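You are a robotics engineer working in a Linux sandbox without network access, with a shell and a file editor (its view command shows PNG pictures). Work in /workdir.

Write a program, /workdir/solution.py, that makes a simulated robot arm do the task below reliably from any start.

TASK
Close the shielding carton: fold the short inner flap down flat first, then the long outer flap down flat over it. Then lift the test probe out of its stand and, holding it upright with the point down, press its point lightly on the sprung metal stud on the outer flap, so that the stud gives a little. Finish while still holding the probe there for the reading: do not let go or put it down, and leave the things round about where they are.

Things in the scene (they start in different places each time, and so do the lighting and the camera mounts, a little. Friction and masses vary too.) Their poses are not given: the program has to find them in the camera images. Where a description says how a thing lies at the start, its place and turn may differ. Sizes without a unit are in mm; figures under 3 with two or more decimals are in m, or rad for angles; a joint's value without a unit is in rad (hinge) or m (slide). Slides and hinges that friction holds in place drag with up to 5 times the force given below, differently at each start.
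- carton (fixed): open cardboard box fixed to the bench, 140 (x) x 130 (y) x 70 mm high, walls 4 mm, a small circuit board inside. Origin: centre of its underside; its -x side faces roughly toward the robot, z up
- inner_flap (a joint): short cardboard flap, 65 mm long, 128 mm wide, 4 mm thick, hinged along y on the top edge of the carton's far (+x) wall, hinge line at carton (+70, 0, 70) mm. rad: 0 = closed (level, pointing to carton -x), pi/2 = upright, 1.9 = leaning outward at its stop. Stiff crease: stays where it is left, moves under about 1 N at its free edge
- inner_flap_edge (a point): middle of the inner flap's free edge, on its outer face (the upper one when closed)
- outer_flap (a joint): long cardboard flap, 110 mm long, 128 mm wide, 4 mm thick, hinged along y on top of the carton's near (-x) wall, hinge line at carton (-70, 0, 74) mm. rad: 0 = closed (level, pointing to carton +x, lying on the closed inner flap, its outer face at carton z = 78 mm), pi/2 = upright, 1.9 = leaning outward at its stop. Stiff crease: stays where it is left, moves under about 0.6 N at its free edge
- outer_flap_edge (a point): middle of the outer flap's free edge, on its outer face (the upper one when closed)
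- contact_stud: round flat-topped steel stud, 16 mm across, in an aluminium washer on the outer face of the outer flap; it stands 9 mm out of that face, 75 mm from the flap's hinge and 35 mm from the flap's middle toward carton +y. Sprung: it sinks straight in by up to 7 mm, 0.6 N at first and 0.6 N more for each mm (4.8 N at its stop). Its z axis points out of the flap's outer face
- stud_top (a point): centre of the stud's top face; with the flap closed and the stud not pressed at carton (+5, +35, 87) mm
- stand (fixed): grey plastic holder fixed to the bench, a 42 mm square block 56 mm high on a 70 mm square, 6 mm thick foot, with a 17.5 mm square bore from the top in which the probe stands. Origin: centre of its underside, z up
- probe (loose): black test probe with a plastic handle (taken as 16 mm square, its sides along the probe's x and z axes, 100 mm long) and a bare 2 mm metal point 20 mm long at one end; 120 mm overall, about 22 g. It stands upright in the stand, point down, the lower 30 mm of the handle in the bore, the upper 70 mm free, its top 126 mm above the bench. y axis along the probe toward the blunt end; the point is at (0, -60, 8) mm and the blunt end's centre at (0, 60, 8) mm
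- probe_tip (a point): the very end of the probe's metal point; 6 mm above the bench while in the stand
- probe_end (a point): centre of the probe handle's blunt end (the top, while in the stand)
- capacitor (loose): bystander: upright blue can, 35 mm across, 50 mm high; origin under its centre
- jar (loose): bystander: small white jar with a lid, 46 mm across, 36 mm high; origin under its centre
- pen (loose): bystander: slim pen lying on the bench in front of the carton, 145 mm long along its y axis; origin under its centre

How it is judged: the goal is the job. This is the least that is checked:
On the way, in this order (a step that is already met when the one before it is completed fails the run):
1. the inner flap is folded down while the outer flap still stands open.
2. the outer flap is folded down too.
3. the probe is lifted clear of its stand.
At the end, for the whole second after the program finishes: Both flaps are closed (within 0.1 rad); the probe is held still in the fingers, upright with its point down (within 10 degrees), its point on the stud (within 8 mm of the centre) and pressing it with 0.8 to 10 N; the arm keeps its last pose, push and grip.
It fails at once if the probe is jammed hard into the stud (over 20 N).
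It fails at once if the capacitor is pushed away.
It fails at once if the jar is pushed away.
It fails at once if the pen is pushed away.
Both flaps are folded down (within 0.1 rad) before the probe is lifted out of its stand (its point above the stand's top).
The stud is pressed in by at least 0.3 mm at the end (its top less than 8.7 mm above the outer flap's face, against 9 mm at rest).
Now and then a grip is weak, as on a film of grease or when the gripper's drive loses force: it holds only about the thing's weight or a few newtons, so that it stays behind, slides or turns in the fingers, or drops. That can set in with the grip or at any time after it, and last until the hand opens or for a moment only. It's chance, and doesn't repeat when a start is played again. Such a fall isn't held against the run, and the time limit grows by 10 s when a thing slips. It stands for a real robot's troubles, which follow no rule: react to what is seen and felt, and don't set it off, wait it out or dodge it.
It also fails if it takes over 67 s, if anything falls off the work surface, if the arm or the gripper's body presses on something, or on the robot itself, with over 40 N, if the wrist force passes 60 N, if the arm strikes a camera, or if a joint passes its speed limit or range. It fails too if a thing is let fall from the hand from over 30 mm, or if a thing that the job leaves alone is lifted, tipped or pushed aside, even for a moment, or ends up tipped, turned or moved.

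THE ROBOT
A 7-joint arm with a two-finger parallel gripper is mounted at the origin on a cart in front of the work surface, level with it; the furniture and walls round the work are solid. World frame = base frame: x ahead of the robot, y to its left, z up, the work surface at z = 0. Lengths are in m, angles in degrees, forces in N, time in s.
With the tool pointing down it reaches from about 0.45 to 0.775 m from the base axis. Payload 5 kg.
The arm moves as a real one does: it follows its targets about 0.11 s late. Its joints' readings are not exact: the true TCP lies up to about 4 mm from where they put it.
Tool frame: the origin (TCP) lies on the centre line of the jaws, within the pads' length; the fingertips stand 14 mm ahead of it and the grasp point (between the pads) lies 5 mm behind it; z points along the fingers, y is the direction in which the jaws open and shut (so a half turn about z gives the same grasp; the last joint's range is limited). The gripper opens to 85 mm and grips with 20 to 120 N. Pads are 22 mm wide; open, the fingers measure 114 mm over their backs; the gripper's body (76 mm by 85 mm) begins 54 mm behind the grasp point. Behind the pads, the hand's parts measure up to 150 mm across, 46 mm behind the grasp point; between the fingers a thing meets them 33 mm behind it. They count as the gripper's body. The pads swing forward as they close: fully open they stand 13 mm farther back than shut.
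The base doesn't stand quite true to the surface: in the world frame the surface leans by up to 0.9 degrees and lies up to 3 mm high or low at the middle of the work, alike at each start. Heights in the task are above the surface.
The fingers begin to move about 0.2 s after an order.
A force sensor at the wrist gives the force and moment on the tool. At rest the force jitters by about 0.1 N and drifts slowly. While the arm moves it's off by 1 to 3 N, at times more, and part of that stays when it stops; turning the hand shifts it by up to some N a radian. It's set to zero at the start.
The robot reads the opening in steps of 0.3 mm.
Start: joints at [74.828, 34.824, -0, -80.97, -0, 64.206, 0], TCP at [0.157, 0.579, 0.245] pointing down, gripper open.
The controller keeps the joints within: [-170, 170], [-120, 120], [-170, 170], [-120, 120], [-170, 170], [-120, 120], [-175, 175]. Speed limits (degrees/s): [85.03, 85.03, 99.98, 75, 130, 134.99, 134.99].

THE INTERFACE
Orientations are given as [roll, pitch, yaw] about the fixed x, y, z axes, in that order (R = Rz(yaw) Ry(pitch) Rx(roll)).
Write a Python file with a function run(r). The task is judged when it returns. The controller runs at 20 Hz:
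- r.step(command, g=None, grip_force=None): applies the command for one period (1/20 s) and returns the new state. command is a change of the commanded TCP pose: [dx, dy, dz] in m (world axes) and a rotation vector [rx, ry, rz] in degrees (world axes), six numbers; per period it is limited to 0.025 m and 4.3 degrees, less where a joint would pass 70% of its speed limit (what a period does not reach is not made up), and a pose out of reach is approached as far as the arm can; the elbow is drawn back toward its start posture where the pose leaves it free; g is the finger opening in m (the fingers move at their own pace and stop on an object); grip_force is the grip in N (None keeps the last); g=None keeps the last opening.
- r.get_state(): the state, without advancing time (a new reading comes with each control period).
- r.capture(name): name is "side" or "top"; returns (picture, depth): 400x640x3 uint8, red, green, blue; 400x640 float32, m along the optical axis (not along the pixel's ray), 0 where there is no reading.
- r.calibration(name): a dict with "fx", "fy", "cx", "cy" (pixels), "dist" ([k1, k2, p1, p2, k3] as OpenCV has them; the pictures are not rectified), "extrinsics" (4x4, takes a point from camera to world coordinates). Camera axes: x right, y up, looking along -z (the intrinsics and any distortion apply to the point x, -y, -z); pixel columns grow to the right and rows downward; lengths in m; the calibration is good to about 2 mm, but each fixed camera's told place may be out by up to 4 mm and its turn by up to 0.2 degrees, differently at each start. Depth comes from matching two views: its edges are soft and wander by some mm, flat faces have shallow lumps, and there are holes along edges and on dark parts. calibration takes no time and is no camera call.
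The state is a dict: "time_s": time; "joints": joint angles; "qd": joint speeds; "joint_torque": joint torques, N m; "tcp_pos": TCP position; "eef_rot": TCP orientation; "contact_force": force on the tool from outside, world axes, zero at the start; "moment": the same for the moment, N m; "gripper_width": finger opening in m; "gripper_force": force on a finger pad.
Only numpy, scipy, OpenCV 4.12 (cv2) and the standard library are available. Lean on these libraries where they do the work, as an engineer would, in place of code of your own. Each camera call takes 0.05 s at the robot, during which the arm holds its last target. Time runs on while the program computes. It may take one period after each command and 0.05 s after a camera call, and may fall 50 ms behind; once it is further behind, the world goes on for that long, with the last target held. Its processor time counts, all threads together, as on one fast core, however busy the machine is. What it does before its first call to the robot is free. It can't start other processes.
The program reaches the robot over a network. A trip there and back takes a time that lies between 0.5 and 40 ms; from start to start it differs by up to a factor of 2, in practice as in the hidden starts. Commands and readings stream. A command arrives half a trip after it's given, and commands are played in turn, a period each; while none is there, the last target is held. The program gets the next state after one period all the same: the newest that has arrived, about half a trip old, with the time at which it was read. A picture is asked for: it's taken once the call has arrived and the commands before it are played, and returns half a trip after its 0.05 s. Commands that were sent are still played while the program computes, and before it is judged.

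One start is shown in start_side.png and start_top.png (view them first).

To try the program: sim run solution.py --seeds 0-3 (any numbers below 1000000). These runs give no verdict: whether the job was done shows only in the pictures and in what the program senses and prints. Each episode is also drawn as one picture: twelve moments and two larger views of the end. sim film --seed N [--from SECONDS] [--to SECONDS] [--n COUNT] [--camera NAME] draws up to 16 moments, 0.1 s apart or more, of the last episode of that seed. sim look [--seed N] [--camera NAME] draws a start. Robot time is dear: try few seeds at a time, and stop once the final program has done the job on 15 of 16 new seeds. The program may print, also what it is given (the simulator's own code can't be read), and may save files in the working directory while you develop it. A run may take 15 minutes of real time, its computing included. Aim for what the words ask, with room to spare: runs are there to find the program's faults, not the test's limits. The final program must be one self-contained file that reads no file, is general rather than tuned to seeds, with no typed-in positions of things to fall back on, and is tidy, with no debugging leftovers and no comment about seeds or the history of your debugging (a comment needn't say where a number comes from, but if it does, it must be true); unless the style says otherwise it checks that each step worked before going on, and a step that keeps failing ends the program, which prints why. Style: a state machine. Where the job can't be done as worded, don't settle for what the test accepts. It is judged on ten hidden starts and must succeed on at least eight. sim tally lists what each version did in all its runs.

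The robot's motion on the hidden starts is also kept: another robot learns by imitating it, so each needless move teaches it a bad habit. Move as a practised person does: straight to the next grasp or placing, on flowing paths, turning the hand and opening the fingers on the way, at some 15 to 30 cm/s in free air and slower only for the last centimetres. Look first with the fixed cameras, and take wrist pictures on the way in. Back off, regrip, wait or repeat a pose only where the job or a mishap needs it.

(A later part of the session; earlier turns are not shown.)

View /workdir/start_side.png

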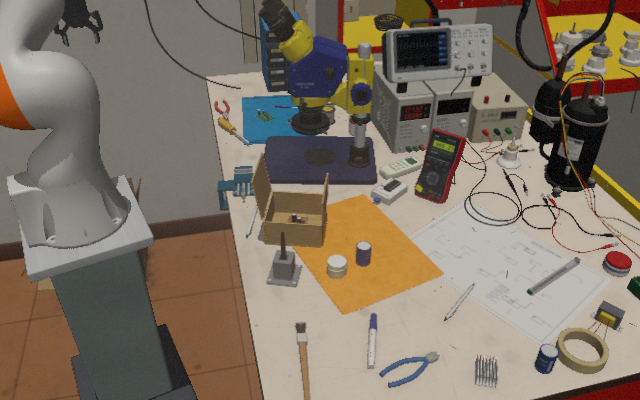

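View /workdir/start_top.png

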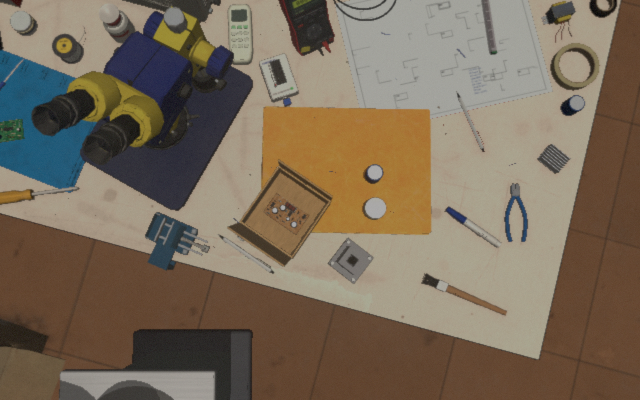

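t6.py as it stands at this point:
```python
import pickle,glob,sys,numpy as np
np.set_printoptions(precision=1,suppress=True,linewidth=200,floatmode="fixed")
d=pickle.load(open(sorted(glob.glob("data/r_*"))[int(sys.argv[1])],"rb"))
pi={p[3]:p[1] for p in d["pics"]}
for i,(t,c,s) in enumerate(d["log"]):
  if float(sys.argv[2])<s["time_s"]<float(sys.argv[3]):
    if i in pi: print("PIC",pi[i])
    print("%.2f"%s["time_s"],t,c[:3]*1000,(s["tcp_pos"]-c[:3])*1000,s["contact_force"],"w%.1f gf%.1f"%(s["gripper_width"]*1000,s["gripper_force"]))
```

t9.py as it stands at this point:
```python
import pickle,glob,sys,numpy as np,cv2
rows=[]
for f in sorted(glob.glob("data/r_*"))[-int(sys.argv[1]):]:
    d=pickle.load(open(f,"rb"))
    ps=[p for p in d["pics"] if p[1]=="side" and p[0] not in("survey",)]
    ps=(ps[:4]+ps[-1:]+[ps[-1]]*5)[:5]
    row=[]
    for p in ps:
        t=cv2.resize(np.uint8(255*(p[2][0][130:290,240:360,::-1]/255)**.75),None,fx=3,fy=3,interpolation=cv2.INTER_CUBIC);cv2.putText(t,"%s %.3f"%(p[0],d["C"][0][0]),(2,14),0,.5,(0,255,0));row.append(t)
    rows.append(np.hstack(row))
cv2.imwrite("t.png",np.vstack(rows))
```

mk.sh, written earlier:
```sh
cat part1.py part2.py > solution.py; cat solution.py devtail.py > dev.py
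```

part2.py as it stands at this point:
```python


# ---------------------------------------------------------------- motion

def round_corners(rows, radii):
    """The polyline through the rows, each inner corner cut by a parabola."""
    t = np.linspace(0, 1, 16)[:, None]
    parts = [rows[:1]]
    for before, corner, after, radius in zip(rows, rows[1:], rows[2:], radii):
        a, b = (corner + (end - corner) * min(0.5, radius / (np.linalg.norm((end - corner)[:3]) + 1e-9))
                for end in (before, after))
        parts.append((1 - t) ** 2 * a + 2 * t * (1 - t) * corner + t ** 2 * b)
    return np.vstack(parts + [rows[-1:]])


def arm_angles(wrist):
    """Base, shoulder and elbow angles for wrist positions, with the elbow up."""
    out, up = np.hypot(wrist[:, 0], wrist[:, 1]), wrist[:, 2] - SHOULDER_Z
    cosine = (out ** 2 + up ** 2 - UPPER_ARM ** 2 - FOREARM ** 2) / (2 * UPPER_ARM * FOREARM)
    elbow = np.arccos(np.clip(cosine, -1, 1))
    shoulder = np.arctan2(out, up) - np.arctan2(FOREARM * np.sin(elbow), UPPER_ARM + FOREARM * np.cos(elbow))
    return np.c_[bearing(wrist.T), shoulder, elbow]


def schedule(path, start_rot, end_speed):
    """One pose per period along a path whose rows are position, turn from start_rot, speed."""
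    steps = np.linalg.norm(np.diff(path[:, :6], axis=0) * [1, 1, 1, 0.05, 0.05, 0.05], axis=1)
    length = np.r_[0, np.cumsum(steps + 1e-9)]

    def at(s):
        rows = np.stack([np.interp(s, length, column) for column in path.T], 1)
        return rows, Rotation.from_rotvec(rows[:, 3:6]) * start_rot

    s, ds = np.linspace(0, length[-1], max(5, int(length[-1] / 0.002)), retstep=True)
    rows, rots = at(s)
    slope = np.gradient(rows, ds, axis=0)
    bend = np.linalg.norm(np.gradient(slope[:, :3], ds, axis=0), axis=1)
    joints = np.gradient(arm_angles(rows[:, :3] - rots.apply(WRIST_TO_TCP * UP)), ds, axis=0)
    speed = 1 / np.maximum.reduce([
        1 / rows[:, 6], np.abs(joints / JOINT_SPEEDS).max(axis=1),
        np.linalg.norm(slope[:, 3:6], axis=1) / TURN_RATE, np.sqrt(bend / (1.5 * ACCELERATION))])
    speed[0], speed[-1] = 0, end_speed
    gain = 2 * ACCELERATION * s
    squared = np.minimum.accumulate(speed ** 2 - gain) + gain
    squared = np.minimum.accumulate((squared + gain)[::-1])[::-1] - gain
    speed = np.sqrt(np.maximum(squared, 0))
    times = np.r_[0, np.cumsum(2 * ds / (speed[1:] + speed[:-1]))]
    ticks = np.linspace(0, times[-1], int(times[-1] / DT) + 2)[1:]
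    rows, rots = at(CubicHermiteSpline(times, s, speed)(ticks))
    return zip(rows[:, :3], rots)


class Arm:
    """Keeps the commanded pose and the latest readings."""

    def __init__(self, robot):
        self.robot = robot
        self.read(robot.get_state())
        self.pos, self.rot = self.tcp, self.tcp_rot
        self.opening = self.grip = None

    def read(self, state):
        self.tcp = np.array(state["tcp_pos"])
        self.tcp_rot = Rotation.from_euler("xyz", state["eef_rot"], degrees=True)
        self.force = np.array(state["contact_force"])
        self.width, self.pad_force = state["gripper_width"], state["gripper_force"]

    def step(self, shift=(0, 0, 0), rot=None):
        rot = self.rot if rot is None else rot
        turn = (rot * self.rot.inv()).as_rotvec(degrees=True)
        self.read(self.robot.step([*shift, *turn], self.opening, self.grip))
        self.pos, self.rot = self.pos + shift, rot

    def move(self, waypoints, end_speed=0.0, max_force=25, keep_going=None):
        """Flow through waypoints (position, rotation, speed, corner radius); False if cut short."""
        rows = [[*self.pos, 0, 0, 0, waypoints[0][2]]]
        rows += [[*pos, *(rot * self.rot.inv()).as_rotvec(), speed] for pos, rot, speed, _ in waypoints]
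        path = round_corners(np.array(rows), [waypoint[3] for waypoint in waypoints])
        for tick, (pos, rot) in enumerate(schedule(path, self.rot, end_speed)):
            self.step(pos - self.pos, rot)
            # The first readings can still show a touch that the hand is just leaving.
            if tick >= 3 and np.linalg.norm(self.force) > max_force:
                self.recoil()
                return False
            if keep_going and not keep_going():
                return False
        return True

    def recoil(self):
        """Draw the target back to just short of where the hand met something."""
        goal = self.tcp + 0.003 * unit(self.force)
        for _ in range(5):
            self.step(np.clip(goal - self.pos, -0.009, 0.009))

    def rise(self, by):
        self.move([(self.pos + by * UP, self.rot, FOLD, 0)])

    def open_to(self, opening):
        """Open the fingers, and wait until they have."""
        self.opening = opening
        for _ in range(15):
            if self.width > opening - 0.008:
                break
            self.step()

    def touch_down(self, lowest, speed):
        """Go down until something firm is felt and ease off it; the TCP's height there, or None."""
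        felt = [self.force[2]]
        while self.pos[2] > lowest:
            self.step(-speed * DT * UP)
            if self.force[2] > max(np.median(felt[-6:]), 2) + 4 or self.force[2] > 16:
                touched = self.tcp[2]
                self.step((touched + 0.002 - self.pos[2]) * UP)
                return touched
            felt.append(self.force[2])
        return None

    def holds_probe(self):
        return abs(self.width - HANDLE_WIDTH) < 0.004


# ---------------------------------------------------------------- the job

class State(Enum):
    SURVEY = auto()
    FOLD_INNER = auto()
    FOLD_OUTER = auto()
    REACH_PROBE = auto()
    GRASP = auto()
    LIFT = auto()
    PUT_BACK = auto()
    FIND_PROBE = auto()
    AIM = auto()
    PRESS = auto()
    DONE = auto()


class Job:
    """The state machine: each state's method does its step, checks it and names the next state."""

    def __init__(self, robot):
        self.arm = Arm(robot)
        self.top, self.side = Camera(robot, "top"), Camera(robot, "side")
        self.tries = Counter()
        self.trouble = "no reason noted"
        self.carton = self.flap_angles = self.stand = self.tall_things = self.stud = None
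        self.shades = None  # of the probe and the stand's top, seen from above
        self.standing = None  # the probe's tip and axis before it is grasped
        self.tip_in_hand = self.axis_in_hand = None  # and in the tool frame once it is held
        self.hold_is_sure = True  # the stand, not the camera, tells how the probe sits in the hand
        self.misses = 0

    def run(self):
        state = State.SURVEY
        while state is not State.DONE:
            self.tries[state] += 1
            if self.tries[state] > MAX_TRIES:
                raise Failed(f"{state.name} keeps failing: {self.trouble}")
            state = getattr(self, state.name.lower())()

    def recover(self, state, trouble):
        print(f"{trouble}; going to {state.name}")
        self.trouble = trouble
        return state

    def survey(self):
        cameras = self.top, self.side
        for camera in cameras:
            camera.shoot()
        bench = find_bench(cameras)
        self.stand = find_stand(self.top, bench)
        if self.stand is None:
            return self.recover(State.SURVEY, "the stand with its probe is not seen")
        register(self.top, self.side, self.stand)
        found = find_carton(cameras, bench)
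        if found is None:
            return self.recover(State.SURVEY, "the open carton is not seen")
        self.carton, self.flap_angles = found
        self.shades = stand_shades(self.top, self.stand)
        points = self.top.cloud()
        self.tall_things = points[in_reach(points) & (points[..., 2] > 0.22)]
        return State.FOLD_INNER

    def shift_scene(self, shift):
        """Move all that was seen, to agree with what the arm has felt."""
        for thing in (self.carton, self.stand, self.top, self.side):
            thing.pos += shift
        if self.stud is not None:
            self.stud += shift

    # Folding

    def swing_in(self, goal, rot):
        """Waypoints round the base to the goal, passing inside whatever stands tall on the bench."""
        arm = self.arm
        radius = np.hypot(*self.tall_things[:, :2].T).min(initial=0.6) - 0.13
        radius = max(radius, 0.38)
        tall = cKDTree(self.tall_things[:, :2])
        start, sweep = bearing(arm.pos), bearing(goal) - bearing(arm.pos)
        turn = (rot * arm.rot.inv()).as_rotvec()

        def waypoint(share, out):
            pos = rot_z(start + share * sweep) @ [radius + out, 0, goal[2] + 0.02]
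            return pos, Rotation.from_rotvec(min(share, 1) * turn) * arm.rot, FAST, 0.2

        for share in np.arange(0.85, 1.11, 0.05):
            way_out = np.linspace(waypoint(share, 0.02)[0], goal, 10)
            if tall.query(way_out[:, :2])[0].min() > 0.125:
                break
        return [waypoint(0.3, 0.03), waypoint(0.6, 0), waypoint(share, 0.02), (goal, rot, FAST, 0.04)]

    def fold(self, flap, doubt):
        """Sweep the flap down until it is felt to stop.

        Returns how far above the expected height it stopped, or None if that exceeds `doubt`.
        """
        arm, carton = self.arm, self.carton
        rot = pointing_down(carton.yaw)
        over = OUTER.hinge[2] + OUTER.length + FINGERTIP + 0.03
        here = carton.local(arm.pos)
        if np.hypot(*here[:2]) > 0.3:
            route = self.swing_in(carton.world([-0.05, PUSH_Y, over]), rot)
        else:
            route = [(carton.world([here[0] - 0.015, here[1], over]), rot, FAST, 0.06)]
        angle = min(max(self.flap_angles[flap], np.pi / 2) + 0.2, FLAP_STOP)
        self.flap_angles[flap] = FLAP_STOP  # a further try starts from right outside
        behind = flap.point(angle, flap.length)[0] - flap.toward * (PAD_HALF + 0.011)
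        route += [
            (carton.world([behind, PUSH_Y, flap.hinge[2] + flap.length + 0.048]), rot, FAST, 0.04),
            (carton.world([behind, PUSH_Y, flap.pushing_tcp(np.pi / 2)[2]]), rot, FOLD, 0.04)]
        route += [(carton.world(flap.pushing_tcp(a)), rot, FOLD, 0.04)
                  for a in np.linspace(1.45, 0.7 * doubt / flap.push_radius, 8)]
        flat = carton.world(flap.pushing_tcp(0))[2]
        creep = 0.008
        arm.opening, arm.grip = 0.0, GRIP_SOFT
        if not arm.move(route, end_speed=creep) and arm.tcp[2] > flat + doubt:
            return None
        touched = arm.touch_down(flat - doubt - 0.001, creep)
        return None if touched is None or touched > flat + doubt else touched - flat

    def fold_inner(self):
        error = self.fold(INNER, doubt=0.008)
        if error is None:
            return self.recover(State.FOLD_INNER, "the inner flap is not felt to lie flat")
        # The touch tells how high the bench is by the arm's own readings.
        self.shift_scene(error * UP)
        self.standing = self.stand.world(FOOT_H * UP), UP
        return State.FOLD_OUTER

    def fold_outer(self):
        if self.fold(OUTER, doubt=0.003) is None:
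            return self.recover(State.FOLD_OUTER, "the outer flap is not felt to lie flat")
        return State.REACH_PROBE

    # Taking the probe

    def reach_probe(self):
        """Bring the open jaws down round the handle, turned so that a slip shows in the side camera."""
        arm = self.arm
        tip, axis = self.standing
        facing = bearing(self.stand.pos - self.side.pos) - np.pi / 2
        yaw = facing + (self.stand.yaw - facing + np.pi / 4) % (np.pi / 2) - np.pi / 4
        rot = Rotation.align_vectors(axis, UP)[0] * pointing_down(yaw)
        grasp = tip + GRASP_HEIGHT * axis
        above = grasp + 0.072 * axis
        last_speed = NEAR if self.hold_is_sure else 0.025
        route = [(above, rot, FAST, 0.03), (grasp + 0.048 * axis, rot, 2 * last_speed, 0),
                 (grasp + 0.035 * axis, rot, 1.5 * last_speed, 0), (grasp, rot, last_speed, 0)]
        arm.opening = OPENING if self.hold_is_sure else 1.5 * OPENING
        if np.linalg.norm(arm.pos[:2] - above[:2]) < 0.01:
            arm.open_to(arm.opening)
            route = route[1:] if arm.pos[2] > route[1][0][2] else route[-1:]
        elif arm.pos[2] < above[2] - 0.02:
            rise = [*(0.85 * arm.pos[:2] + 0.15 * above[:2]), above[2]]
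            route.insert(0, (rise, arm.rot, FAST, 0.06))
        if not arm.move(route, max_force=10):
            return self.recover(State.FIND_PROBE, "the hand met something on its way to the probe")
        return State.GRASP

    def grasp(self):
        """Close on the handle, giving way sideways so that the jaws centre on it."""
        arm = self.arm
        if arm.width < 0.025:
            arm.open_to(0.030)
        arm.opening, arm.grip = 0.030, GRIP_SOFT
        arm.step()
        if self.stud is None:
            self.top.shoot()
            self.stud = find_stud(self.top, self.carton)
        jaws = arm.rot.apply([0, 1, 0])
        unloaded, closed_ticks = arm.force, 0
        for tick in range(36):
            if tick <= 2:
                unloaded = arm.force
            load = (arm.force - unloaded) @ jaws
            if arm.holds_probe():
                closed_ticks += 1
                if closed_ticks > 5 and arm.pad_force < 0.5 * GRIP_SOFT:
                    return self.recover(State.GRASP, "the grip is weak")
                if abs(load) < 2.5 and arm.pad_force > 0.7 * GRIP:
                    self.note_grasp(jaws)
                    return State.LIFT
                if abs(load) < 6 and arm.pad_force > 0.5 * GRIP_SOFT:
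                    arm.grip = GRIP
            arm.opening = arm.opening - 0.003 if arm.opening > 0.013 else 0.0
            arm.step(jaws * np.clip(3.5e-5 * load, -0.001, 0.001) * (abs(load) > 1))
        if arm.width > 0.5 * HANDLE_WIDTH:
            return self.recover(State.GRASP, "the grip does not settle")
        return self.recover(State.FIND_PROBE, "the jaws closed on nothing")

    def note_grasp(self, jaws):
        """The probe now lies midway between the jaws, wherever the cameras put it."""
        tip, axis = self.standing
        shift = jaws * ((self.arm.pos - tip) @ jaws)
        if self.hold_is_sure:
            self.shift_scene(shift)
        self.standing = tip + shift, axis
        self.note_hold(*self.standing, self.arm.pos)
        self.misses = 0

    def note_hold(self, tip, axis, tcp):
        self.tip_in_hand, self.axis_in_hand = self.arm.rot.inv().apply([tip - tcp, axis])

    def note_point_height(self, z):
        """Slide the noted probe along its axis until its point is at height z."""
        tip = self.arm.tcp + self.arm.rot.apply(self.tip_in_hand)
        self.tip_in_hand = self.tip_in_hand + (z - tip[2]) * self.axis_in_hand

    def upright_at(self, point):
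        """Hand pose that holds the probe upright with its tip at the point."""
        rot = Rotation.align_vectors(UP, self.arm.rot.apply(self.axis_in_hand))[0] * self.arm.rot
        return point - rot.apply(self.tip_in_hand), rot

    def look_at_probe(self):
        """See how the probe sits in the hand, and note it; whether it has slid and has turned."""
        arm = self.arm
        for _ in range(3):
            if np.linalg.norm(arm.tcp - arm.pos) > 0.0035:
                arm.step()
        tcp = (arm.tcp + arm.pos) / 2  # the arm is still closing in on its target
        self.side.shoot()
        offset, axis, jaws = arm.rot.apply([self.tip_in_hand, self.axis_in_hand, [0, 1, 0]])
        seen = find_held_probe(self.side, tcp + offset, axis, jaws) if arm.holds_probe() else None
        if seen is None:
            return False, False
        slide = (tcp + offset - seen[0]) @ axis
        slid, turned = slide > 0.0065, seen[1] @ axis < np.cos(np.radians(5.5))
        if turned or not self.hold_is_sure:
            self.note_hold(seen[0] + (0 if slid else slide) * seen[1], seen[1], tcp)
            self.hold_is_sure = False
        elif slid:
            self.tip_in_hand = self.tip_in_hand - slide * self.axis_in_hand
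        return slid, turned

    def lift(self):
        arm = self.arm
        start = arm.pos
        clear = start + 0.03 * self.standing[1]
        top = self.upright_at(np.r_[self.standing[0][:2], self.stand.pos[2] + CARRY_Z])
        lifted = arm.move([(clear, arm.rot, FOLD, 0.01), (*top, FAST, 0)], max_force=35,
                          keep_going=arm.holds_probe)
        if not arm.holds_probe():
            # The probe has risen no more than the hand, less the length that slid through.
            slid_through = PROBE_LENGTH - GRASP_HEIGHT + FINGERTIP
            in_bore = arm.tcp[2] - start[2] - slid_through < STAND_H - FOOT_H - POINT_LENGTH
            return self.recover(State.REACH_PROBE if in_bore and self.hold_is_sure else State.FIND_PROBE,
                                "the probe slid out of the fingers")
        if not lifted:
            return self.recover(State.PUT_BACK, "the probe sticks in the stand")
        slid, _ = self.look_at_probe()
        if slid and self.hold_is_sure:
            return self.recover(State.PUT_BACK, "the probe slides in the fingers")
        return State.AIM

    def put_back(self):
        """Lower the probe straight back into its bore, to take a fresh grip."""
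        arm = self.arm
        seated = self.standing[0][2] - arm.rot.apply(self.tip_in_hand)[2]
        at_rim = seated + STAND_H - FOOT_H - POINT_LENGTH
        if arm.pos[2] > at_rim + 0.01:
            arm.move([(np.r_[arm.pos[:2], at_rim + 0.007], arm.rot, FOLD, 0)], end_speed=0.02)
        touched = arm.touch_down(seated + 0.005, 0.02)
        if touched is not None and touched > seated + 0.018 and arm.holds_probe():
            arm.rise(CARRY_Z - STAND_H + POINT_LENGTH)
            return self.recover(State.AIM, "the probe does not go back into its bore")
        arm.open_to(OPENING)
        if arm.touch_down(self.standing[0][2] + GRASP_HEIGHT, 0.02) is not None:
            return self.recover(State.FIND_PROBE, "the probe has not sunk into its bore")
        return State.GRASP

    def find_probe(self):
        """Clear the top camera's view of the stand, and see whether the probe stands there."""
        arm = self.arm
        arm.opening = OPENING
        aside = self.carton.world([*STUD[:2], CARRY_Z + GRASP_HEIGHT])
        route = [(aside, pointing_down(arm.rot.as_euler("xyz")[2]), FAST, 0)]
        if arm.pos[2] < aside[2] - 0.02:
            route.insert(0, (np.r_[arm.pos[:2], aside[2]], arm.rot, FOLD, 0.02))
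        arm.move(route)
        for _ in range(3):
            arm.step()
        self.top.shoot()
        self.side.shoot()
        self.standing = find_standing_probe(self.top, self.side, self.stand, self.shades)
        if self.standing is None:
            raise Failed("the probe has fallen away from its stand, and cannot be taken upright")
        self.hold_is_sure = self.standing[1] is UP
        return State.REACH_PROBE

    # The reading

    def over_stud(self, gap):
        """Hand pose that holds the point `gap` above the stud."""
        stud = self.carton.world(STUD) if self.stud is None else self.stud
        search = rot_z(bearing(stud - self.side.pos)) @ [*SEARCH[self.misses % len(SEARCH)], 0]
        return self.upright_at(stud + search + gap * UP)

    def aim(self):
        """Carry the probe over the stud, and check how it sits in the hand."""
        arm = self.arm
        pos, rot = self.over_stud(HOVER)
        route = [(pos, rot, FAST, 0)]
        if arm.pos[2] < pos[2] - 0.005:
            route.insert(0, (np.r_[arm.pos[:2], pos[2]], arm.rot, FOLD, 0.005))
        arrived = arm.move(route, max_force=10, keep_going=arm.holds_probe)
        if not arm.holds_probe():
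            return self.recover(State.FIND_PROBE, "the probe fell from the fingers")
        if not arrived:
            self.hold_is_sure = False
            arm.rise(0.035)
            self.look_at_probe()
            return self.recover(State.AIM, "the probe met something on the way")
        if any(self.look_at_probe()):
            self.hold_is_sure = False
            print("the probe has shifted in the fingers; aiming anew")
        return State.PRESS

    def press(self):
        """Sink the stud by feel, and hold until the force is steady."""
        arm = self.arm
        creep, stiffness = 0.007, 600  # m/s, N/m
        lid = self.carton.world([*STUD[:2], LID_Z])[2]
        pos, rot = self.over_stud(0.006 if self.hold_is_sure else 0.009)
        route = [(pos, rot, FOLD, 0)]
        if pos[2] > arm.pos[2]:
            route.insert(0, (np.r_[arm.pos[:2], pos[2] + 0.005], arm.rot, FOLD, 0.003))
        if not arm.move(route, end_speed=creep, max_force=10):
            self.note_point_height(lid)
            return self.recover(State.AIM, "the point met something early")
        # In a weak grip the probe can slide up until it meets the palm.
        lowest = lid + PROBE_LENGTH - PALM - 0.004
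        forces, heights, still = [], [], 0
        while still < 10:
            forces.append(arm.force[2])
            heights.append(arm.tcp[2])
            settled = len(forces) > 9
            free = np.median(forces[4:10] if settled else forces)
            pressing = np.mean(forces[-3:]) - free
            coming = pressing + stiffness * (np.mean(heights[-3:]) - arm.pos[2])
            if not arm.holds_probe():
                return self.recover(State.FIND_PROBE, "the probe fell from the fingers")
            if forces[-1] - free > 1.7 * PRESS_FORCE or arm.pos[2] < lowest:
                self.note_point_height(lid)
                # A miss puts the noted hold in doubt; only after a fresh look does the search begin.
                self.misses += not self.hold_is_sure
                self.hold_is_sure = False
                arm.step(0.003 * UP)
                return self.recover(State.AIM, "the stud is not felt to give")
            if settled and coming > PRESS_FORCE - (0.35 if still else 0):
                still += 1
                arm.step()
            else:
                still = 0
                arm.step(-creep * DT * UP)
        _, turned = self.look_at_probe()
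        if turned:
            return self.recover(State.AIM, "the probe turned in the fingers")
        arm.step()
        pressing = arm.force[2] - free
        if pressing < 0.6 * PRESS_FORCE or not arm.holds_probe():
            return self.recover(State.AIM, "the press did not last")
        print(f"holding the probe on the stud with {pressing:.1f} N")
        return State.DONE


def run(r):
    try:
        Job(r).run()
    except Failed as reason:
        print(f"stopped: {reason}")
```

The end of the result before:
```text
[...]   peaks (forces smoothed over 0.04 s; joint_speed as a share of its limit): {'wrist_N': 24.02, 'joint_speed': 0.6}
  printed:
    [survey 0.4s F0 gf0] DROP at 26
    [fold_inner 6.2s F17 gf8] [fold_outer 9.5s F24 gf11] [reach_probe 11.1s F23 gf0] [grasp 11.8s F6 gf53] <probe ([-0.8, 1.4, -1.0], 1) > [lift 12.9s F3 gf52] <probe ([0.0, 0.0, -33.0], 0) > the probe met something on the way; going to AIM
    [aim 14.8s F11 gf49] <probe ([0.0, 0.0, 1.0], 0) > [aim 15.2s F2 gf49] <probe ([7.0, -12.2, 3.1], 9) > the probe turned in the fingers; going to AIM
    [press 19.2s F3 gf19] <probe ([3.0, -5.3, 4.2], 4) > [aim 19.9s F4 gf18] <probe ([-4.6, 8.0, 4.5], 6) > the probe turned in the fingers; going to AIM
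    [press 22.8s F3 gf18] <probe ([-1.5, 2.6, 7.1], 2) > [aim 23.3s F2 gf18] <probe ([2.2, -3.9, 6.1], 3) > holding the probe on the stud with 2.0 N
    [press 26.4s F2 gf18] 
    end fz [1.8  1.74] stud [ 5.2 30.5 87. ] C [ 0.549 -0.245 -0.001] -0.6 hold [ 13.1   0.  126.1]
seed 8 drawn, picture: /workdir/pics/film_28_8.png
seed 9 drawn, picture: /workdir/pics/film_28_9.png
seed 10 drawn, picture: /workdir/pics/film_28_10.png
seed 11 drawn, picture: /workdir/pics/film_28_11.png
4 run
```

```bash
cd /workdir; python3 -c "
import pickle,glob
for f in sorted(glob.glob('data/r_*'))[-4:]: d=pickle.load(open(f,'rb'));print(d['C'],d['S'])"; python3 t6.py -1 13 22.6 | awk 'NR%3==0'; python3 t9.py 4
```

View /workdir/t.png

```text
(array([ 0.51389178, -0.24568853, -0.00119823]), np.float64(-0.5459097590550649)) (array([ 0.44371685, -0.39988414, -0.0022406 ]), np.float64(1.1152348297934507))
(array([ 0.57341911, -0.26361539, -0.00074887]), np.float64(-0.43182457500679966)) (array([ 0.53582498, -0.41304266, -0.00113413]), np.float64(1.2483883448194981))
(array([ 0.54890725, -0.24478552, -0.00082264]), np.float64(-0.5953783699003711)) (array([ 0.46166376, -0.37464771, -0.00150223]), np.float64(0.5196732728134518))
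(array([ 0.48897269, -0.24954362, -0.00146023]), np.float64(-0.5025065887542871)) (array([ 0.44946786, -0.41125419, -0.00162878]), np.float64(0.8093402881648557))
13.12 find_probe [ 473.8 -329.0  199.6] [ -6.1 -21.0   1.4] [ 1.3  2.9 -0.8] w0.9 gf0.0
13.28 find_probe [ 477.5 -317.7  200.2] [ -3.2 -10.2  -0.5] [ 0.3  3.7 -0.1] w0.0 gf0.0
13.43 find_probe [ 485.5 -292.9  201.6] [ -6.6 -20.5  -1.2] [-0.6  2.3  0.2] w16.9 gf0.0
13.57 find_probe [ 496.8 -257.9  203.6] [ -9.0 -28.2  -1.6] [-0.3  1.9  0.7] w39.6 gf0.0
13.72 find_probe [ 504.8 -233.1  205.0] [ -6.3 -19.9  -1.1] [-0.2  4.5 -0.6] w41.9 gf0.0
13.88 find_probe [ 508.4 -221.9  205.6] [-2.8 -8.9 -0.5] [0.6 4.4 0.1] w41.9 gf0.0
14.03 find_probe [ 508.7 -221.1  205.7] [-0.2 -0.8 -0.1] [0.6 4.7 0.4] w41.9 gf0.0
14.28 reach_probe [ 508.2 -221.8  205.6] [0.5 0.7 0.1] [ 0.3  3.6 -0.1] w41.9 gf0.0
14.43 reach_probe [ 501.5 -232.4  204.5] [5.7 9.0 0.9] [1.6 4.2 0.1] w41.9 gf0.0
14.57 reach_probe [ 486.8 -255.8  202.0] [12.4 19.4  2.0] [0.6 5.8 0.2] w58.8 gf0.0
14.72 reach_probe [ 464.7 -290.8  198.4] [18.4 28.7  2.9] [ 1.8  5.2 -0.6] w63.1 gf0.0
14.88 reach_probe [ 441.3 -327.9  194.5] [19.5 30.5  3.0] [-0.6  2.9 -2.5] w63.1 gf0.0
15.03 reach_probe [ 417.9 -365.0  190.6] [20.4 32.1  3.1] [0.3 2.0 1.3] w63.1 gf0.0
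15.18 reach_probe [ 398.2 -396.3  187.2] [19.4 30.6  3.0] [ 0.4  3.6 -1.6] w63.1 gf0.0
15.32 reach_probe [ 388.9 -414.6  180.6] [11.2 20.7  6.0] [-0.5  3.0 -0.8] w63.1 gf0.0
15.47 reach_probe [ 393.5 -416.8  167.5] [-0.1  7.6 11.1] [-1.8  2.2  0.6] w63.1 gf0.0
15.62 reach_probe [ 397.3 -416.4  159.9] [0.7 5.8 6.7] [ 0.6  3.8 -0.4] w63.1 gf0.0
15.78 reach_probe [ 400.1 -416.1  154.2] [1.6 5.9 5.1] [ 0.7  2.9 -1.1] w63.1 gf0.0
15.93 reach_probe [ 402.6 -415.9  149.3] [1.9 5.9 4.6] [ 0.3  3.3 -0.3] w63.1 gf0.0
16.07 reach_probe [ 404.9 -415.6  144.6] [2.0 5.9 4.4] [-0.0  3.2 -0.4] w63.1 gf0.0
16.23 reach_probe [ 407.1 -415.4  140.2] [2.1 5.9 4.1] [ 0.0  3.2 -0.3] w63.1 gf0.0
16.38 reach_probe [ 409.2 -415.2  136.0] [2.2 5.9 4.0] [ 0.2  3.6 -0.3] w63.1 gf0.0
16.52 reach_probe [ 411.2 -415.0  132.0] [2.2 6.0 3.8] [-0.2  3.7 -0.4] w63.1 gf0.0
16.68 reach_probe [ 413.1 -414.8  128.2] [2.3 5.9 3.6] [-0.2  3.4 -0.3] w63.1 gf0.0
16.82 reach_probe [ 414.9 -414.6  124.6] [2.4 6.0 3.5] [-0.0  3.4 -0.2] w63.1 gf0.0
16.98 reach_probe [ 416.5 -414.5  121.4] [2.6 6.0 3.1] [ 0.0  3.5 -0.3] w63.1 gf0.0
17.12 grasp [ 416.9 -414.4  120.7] [3.6 6.1 1.1] [ 0.2  3.9 -0.5] w63.1 gf0.0
17.27 grasp [ 416.9 -414.4  120.7] [3.9 6.1 0.5] [-0.0  3.6 -0.4] w63.1 gf0.0
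17.43 grasp [ 416.9 -414.4  120.7] [3.9 6.1 0.5] [ 0.0  3.5 -0.4] w46.2 gf0.0
17.57 grasp [ 416.9 -414.4  120.7] [3.9 6.1 0.5] [-0.0  3.5 -0.5] w23.5 gf0.0
17.73 grasp [ 416.6 -414.8  120.5] [3.8 6.0 0.6] [-4.4 -0.1 -2.1] w18.4 gf18.7
17.88 grasp [ 415.9 -415.6  120.2] [3.9 5.8 0.8] [-9.3 -2.8 -0.4] w16.6 gf46.7
18.02 grasp [ 415.2 -416.4  119.8] [3.9 5.9 0.8] [-9.4 -2.5  2.2] w16.4 gf47.2
18.18 grasp [ 414.7 -417.0  119.5] [3.8 5.7 0.8] [-8.2 -1.6  2.2] w16.1 gf47.7
18.32 grasp [ 414.2 -417.5  119.2] [3.9 6.0 0.7] [-5.3  0.2  1.3] w16.1 gf47.6
18.48 grasp [ 414.0 -417.8  119.1] [3.9 6.0 0.7] [-3.3  1.6  0.7] w16.1 gf47.6
18.62 grasp [ 413.7 -418.2  118.9] [3.9 6.0 0.7] [-3.1  1.6  0.8] w15.8 gf48.0
18.77 lift [ 412.2 -418.4  121.7] [ 5.2  6.1 -2.2] [-0.8  2.4 -1.4] w15.8 gf48.1
18.93 lift [ 405.0 -419.1  136.1] [  9.8   6.8 -11.4] [ 0.7  3.8 -1.9] w15.8 gf48.1
19.07 lift [ 406.6 -419.0  152.7] [  1.5   5.9 -12.9] [-2.8  2.9  0.1] w15.8 gf48.1
19.23 lift [ 422.8 -417.3  170.4] [ -9.9   4.6 -15.4] [-1.0  3.7 -0.6] w15.8 gf48.1
19.38 lift [ 437.7 -415.8  186.7] [-10.9   4.9 -16.6] [1.5 3.4 0.0] w15.8 gf48.1
19.52 lift [ 450.1 -414.6  200.3] [ -8.8   5.1 -14.5] [ 1.5  4.1 -0.0] w15.8 gf48.1
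19.68 lift [ 454.7 -414.1  205.4] [-2.3  5.7 -7.2] [1.9 4.8 1.9] w15.8 gf48.1
19.82 lift [ 454.7 -414.1  205.4] [ 1.0  6.0 -3.4] [ 0.5  3.6 -0.0] w15.8 gf48.1
20.01 aim [ 455.5 -411.0  205.2] [ 0.1  2.9 -3.0] [ 0.1  3.1 -0.3] w15.8 gf48.1
20.16 aim [ 459.8 -394.8  204.0] [-2.8 -7.7 -2.3] [-0.6  2.4 -0.1] w15.8 gf48.1
20.31 aim [ 467.8 -364.6  201.9] [ -5.8 -19.0  -1.5] [-0.1  1.5  1.1] w15.8 gf48.1
20.46 aim [ 478.6 -323.8  199.0] [ -7.8 -27.3  -0.9] [-1.1  3.2 -1.3] w15.8 gf48.1
20.61 aim [ 489.7 -282.2  196.1] [ -7.8 -28.0  -0.8] [1.2 3.0 0.0] w15.8 gf48.1
20.76 aim [ 498.9 -247.4  193.6] [ -6.3 -22.0  -1.2] [-0.6  4.5 -0.9] w15.8 gf48.1
20.91 aim [ 504.4 -226.5  192.1] [ -3.5 -10.9  -2.0] [1.0 4.5 0.2] w15.8 gf48.1
21.06 aim [ 506.3 -219.6  191.6] [-0.5  0.5 -2.7] [-0.2  5.0 -0.1] w15.8 gf48.1
21.24 press [ 506.3 -219.6  189.4] [ 0.9  5.7 -1.0] [ 0.4  3.4 -0.0] w15.8 gf48.1
21.39 press [ 506.3 -219.6  186.3] [ 0.9  5.9 -1.1] [ 0.2  3.4 -0.6] w15.8 gf48.1
21.54 press [ 506.3 -219.6  185.2] [ 0.9  5.9 -2.3] [ 0.2  3.6 -0.2] w15.8 gf48.1
21.69 press [ 506.3 -219.6  184.2] [ 0.8  5.9 -2.3] [ 0.2  3.7 -0.3] w15.8 gf48.1
21.84 press [ 506.3 -219.6  183.1] [ 0.9  5.9 -2.3] [ 0.2  3.5 -0.1] w15.8 gf48.1
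21.99 press [ 506.3 -219.6  182.1] [ 0.9  5.9 -2.3] [0.1 3.4 0.4] w15.8 gf48.2
22.14 press [ 506.3 -219.6  181.0] [ 0.9  5.9 -2.3] [0.1 3.4 0.8] w15.8 gf48.2
22.29 press [ 506.3 -219.6  180.0] [ 0.9  5.9 -2.3] [-0.1  3.3  1.5] w15.8 gf48.3
22.44 press [ 506.3 -219.6  178.9] [ 0.9  5.9 -2.2] [0.2 3.5 2.0] w15.8 gf48.3
22.59 aim [ 506.3 -219.6  182.3] [ 0.9  5.9 -6.0] [0.2 3.6 1.6] w15.8 gf48.8
```

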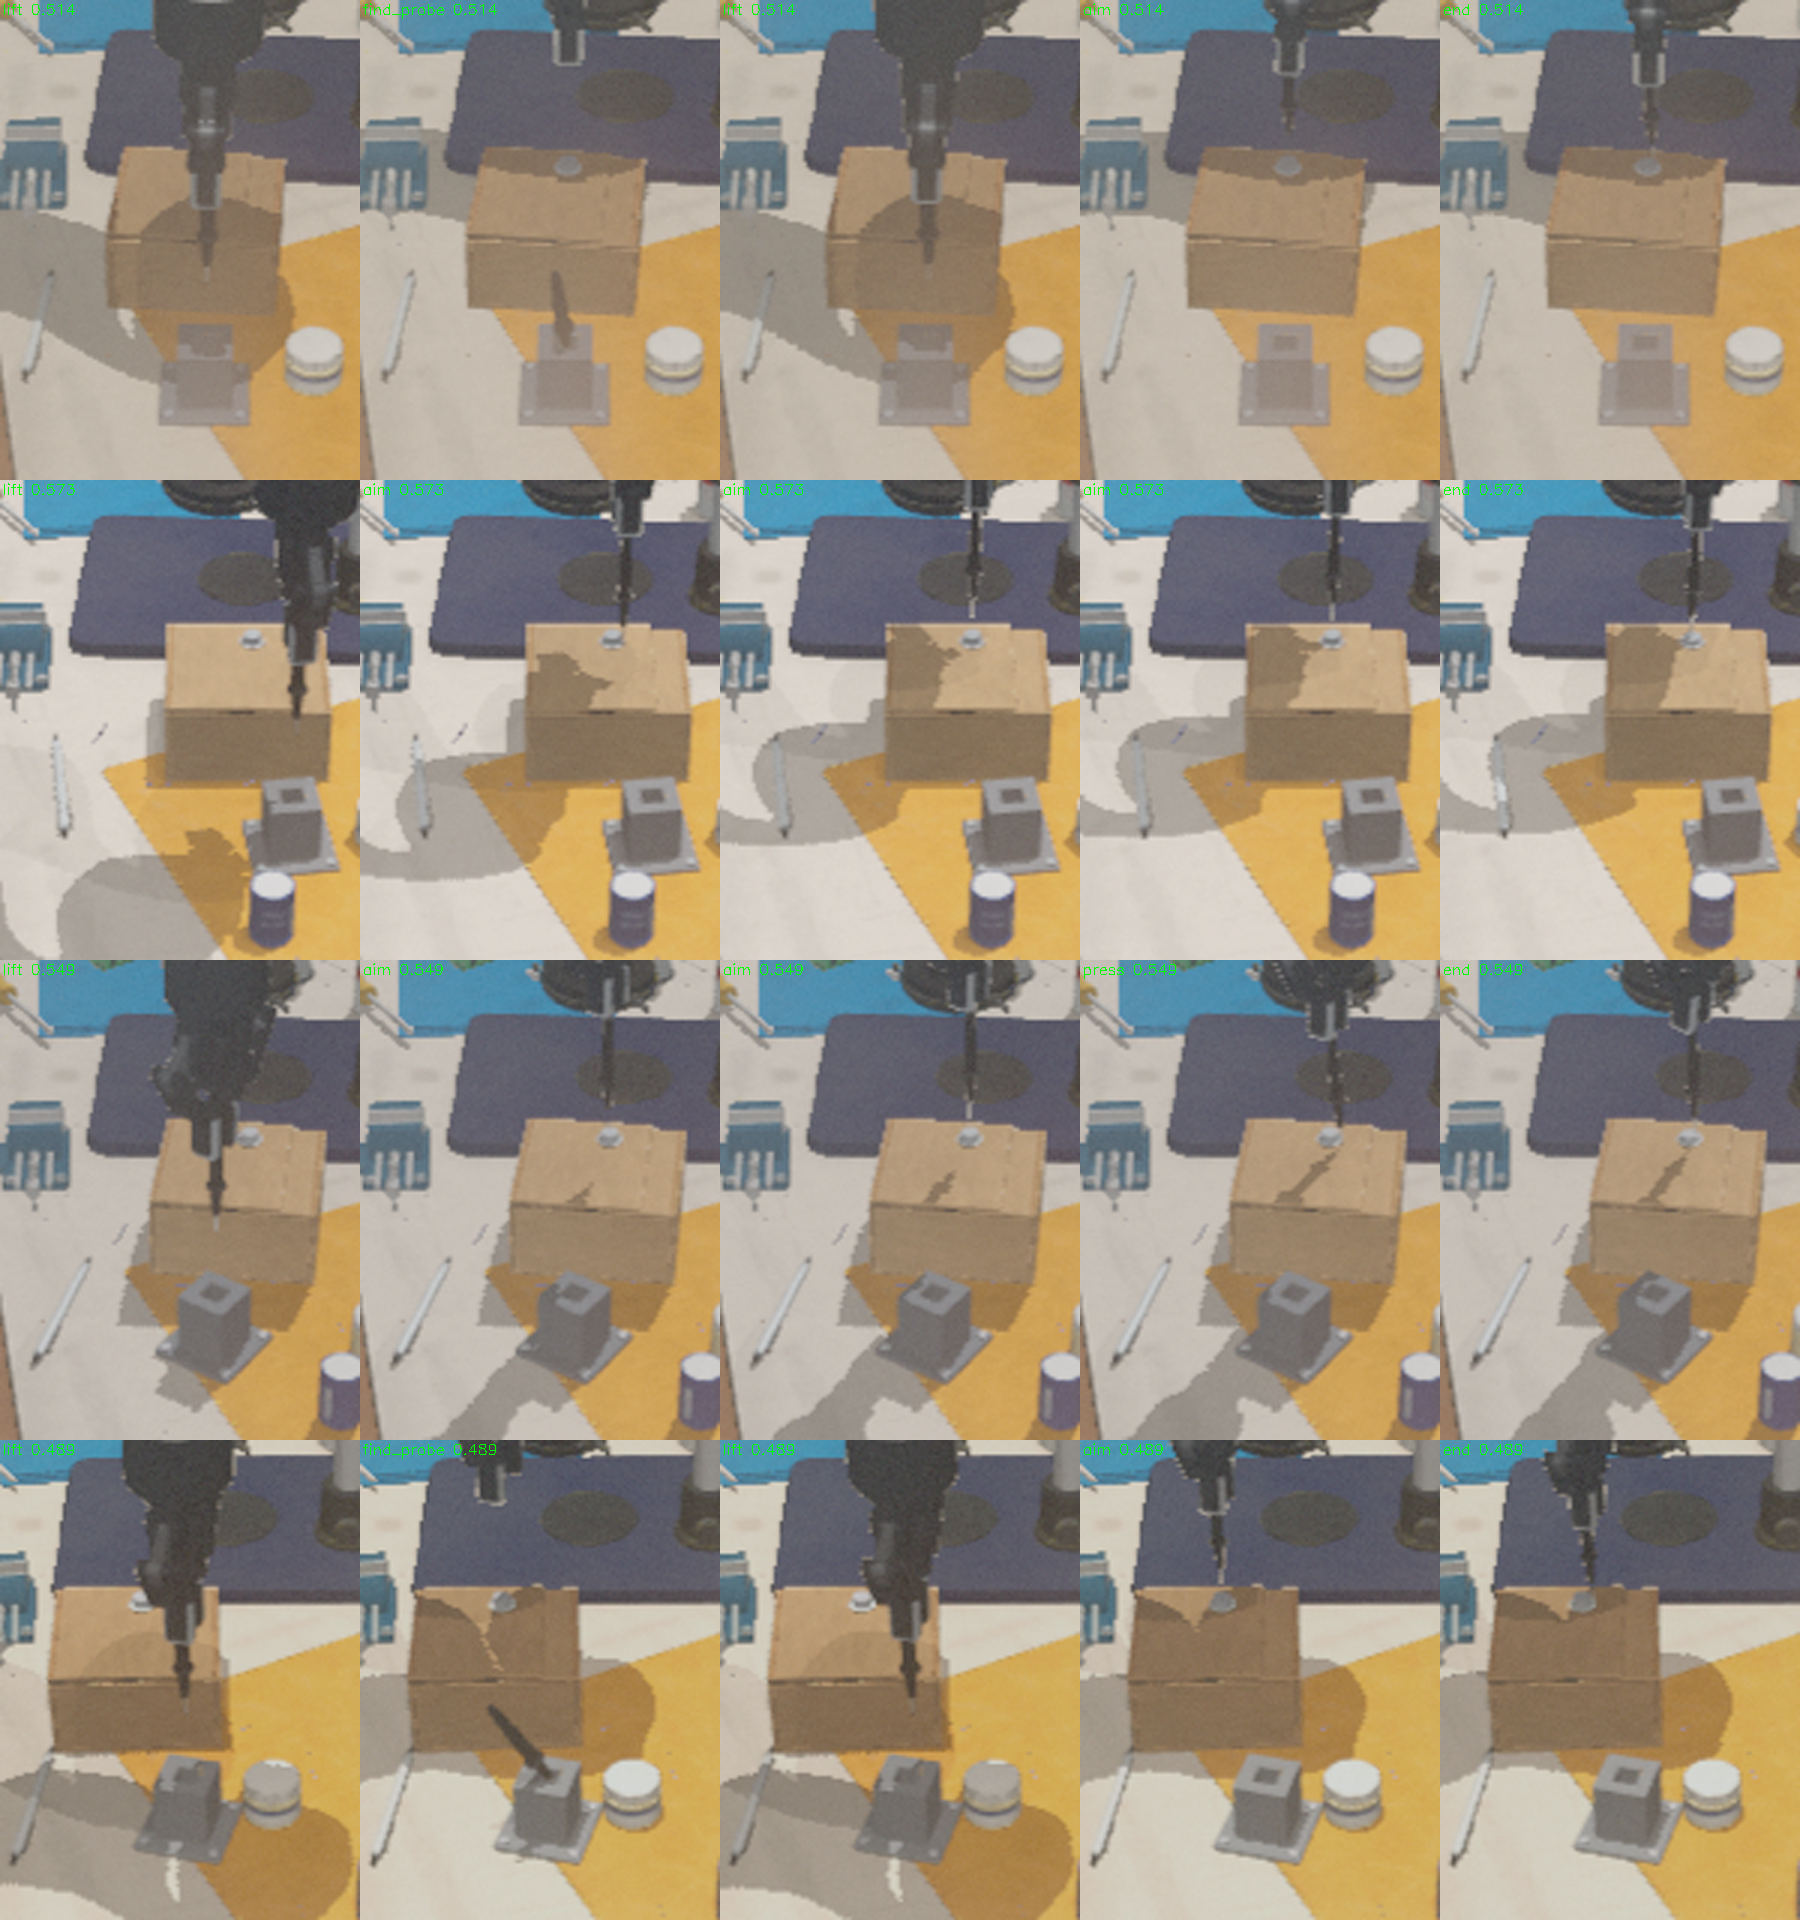

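```bash
cd /workdir; python3 - <<'E'
s=open("part2.py").read()
def rep(a,b):
    global s
    assert s.count(a)==1,a
    s=s.replace(a,b)
rep('''    def rise(self''','''    def settle(self, tolerance):
        """Let the arm catch up with its target; if it stops short, take the target from it."""
        for _ in range(10):
            if np.linalg.norm(self.tcp - self.pos) < tolerance:
                return
            before = self.tcp
            self.step()
            if np.linalg.norm(self.tcp - before) < 0.0001 < np.linalg.norm(self.tcp - self.pos) - tolerance:
                self.pos, self.rot = self.tcp, self.tcp_rot

    def rise(self''')
rep('''        for _ in range(3):
            if np.linalg.norm(arm.tcp - arm.pos) > 0.0035:
                arm.step()
''','''        arm.settle(0.0035 if self.hold_is_sure else 0.001)
''')
rep('''        for _ in range(3):
            arm.step()
        self.top.shoot()''','''        arm.settle(0.001)
        self.top.shoot()''')
rep("return abs(self.width - HANDLE_WIDTH) < 0.004","return 0.7 * HANDLE_WIDTH < self.width < 1.5 * HANDLE_WIDTH")
rep("            if arm.holds_probe():\n                closed_ticks","            if abs(arm.width - HANDLE_WIDTH) < 0.004:\n                closed_ticks")
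rep('''        last_speed = NEAR if self.hold_is_sure else 0.025
        route = [(above, rot, FAST, 0.03), (grasp + 0.048 * axis, rot, 2 * last_speed, 0),
                 (grasp + 0.035 * axis, rot, 1.5 * last_speed, 0), (grasp, rot, last_speed, 0)]
''','''        speed, last_speed = (FAST, NEAR) if self.hold_is_sure else (0.2, 0.025)
        route = [(above, rot, speed, 0.03), (grasp + 0.048 * axis, rot, 2 * last_speed, 0),
                 (grasp, rot, last_speed, 0)]
''')
rep("route.insert(0, (rise, arm.rot, FAST, 0.06))","route.insert(0, (rise, arm.rot, speed, 0.06))")
rep('''"the hand met something on its way to the probe")
''','''"the hand met something on its way to the probe")
        if not self.hold_is_sure:
            arm.settle(0.001)
''')
rep("self.hold_is_sure = self.standing[1] is UP","self.hold_is_sure = np.allclose(self.standing[0], self.stand.world(FOOT_H * UP))")
rep('''        forces, heights, still = [], [], 0
''','''        forces, targets, still = [], [arm.pos[2]] * 3, 0
''')
rep("heights.append(arm.tcp[2])","targets.append(arm.pos[2])")
rep('''            coming = pressing + stiffness * (np.mean(heights[-3:]) - arm.pos[2])
''','''            # The readings are three periods behind the targets, so some force is still to come.
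            coming = pressing + stiffness * (np.mean(targets[-6:-3]) - arm.pos[2])
''')
rep("def fold(self, flap, doubt):","def fold(self, flap, doubt, creep):")
rep("        creep = 0.008\n","")
rep("doubt=0.008)","doubt=0.008, creep=0.008)")
rep("doubt=0.003)","doubt=0.003, creep=0.005)")
open("part2.py","w").write(s)
E
sh mk.sh; python3 - <<'E'
import pickle,glob,numpy as np
for f in sorted(glob.glob('data/r_*'))[4:]:
    d=pickle.load(open(f,'rb'));Q=np.array([s["joints"] for t,c,s in d["log"]]);print(round(np.hypot(*d["C"][0][:2]),3),np.abs(Q).max(0).round(),[ round(max(abs(s["joints"][3]) for t,c,s in d["log"] if t==k)) for k in("fold_inner","fold_outer")])
E
(cat dev.py; echo "TICKS=[14,18,22,26,30]"; cat fault.py) > devf.py; sim run devf.py --seeds 8-8
(cat dev.py; echo "TICKS=[0,3,6,9]"; cat fault.py) > devf2.py; sim run devf2.py --seeds 12-14
```

```text
0.627 [ 75.  57.  39. 119.  21.  69.  37.] [119, 101]
0.637 [ 75.  63.  35. 118.  19.  75.  26.] [118, 100]
0.64 [ 75.  61.  35. 119.  20.  73.  43.] [119, 99]
0.602 [ 75.  56.  35. 119.  19.  68.  39.] [119, 108]
0.582 [ 75.  54.  35. 119.  19.  66.  15.] [119, 110]
0.624 [ 75.  61.  33. 119.  18.  73.  19.] [119, 103]
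0.57 [ 75.  52.  36. 119.  20.  65.  17.] [119, 111]
0.599 [ 75.  56.  35. 119.  19.  67.  41.] [119, 106]
0.631 [ 75.  61.  34. 119.  18.  73.  19.] [119, 103]
0.57 [ 75.  52.  34. 119.  19.  65.  35.] [119, 111]
0.631 [ 75.  62.  34. 119.  19.  73.  19.] [119, 102]
0.601 [ 75.  56.  34. 119.  19.  78.  39.] [119, 106]
0.549 [ 75.  50.  35. 119.  27.  64.  34.] [119, 114]
seed 8: ran (25.16 s, 0.28 s of it while the program computed)
  peaks (forces smoothed over 0.04 s; joint_speed as a share of its limit): {'wrist_N': 16.87, 'joint_speed': 0.7}
  printed:
    [survey 0.4s F0 gf0] DROP at 18
    [fold_inner 6.0s F18 gf8] [fold_outer 9.4s F20 gf9] [reach_probe 11.1s F7 gf0] [grasp 11.7s F4 gf50] <probe ([0.0, 0.0, -1.0], 0) > [lift 12.7s F5 gf50] the probe fell from the fingers; going to FIND_PROBE
    [aim 13.2s F4 gf0] <standing ([9.0, 0.0, 40.0], [-0.46, -0.02, 0.89]) > [find_probe 14.3s F11 gf0] [reach_probe 17.4s F5 gf0] [grasp 18.0s F4 gf54] <probe ([-1.0, 1.2, -4.0], 1) > [lift 19.4s F4 gf54] <probe ([0.0, 0.0, -1.0], 0) > [aim 20.6s F6 gf54] <probe ([0.0, 0.0, -3.0], 0) > holding the probe on the stud with 1.7 N
    [press 22.7s F4 gf54] 
    end fz [1.54 1.49] stud [ 1.1 35.9 87. ] C [ 0.489 -0.251 -0.001] -0.5 hold [-1.6 -0.  92. ]
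seed 8 drawn, picture: /workdir/pics/film_29_8.png
1 run
seed 12: ran (24.34 s, 0.23 s of it while the program computed)
  peaks (forces smoothed over 0.04 s; joint_speed as a share of its limit): {'wrist_N': 19.7, 'joint_speed': 0.6}
  printed:
    [survey 0.4s F0 gf0] DROP at 6
    [fold_inner 6.1s F22 gf11] [fold_outer 9.6s F14 gf7] [reach_probe 11.3s F3 gf0] the grip is weak; going to GRASP
    [grasp 12.2s F11 gf3] [grasp 13.1s F6 gf49] the probe slid out of the fingers; going to FIND_PROBE
    [lift 13.9s F3 gf0] <standing ([-0.0, -0.0, 6.0], [0.0, 0.0, 1.0]) > [find_probe 15.3s F3 gf0] [reach_probe 16.9s F3 gf0] [grasp 17.4s F3 gf50] <probe ([0.0, 0.0, -1.0], 0) > [lift 18.4s F2 gf49] <probe ([-1.6, 2.9, -2.9], 2) > [aim 19.7s F4 gf49] <probe ([-2.2, 4.1, 3.1], 3) > holding the probe on the stud with 1.5 N
    [press 21.9s F2 gf50] 
    end fz [1.56 1.51] stud [ 3.9 35.9 87. ] C [ 0.492 -0.288 -0.001] -0.57 hold [ 0. -0. 92.]
seed 13: ran (19.63 s, 0.26 s of it while the program computed)
  peaks (forces smoothed over 0.04 s; joint_speed as a share of its limit): {'wrist_N': 17.39, 'joint_speed': 0.6}
  printed:
    [survey 0.4s F0 gf0] DROP at 0
    [fold_inner 6.8s F20 gf9] [fold_outer 10.3s F15 gf7] [reach_probe 12.0s F3 gf0] [grasp 12.8s F9 gf53] <probe ([0.0, 0.0, -1.0], 0) > [lift 13.8s F3 gf52] <probe ([-1.2, 3.0, 0.1], 2) > [aim 15.1s F3 gf52] <probe ([-1.8, 4.5, 0.1], 3) > holding the probe on the stud with 1.6 N
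    [press 17.2s F3 gf52] 
    end fz [1.41 1.32] stud [ 4.1 35.9 87. ] C [ 0.578 -0.258 -0.001] -0.61 hold [ 0.  0. 92.]
seed 14: ran (19.62 s, 0.25 s of it while the program computed)
  peaks (forces smoothed over 0.04 s; joint_speed as a share of its limit): {'wrist_N': 22.31, 'joint_speed': 0.6}
  printed:
    [survey 0.4s F0 gf0] DROP at 0
    [fold_inner 6.6s F22 gf10] [fold_outer 10.0s F22 gf7] [reach_probe 11.6s F12 gf0] [grasp 12.6s F9 gf54] <probe ([0.0, 0.0, -1.0], 0) > [lift 13.6s F2 gf54] <probe ([-3.1, 0.6, 2.1], 2) > [aim 14.9s F2 gf54] <probe ([-1.6, 0.3, 0.0], 1) > holding the probe on the stud with 2.0 N
    [press 17.1s F2 gf54] 
    end fz [1.72 1.71] stud [ 6.5 36.9 87. ] C [ 0.516 -0.265 -0.001] -0.15 hold [-0.  0. 92.]
seed 12 drawn, picture: /workdir/pics/film_32_12.png
seed 13 drawn, picture: /workdir/pics/film_32_13.png
seed 14 drawn, picture: /workdir/pics/film_32_14.png
3 run
```

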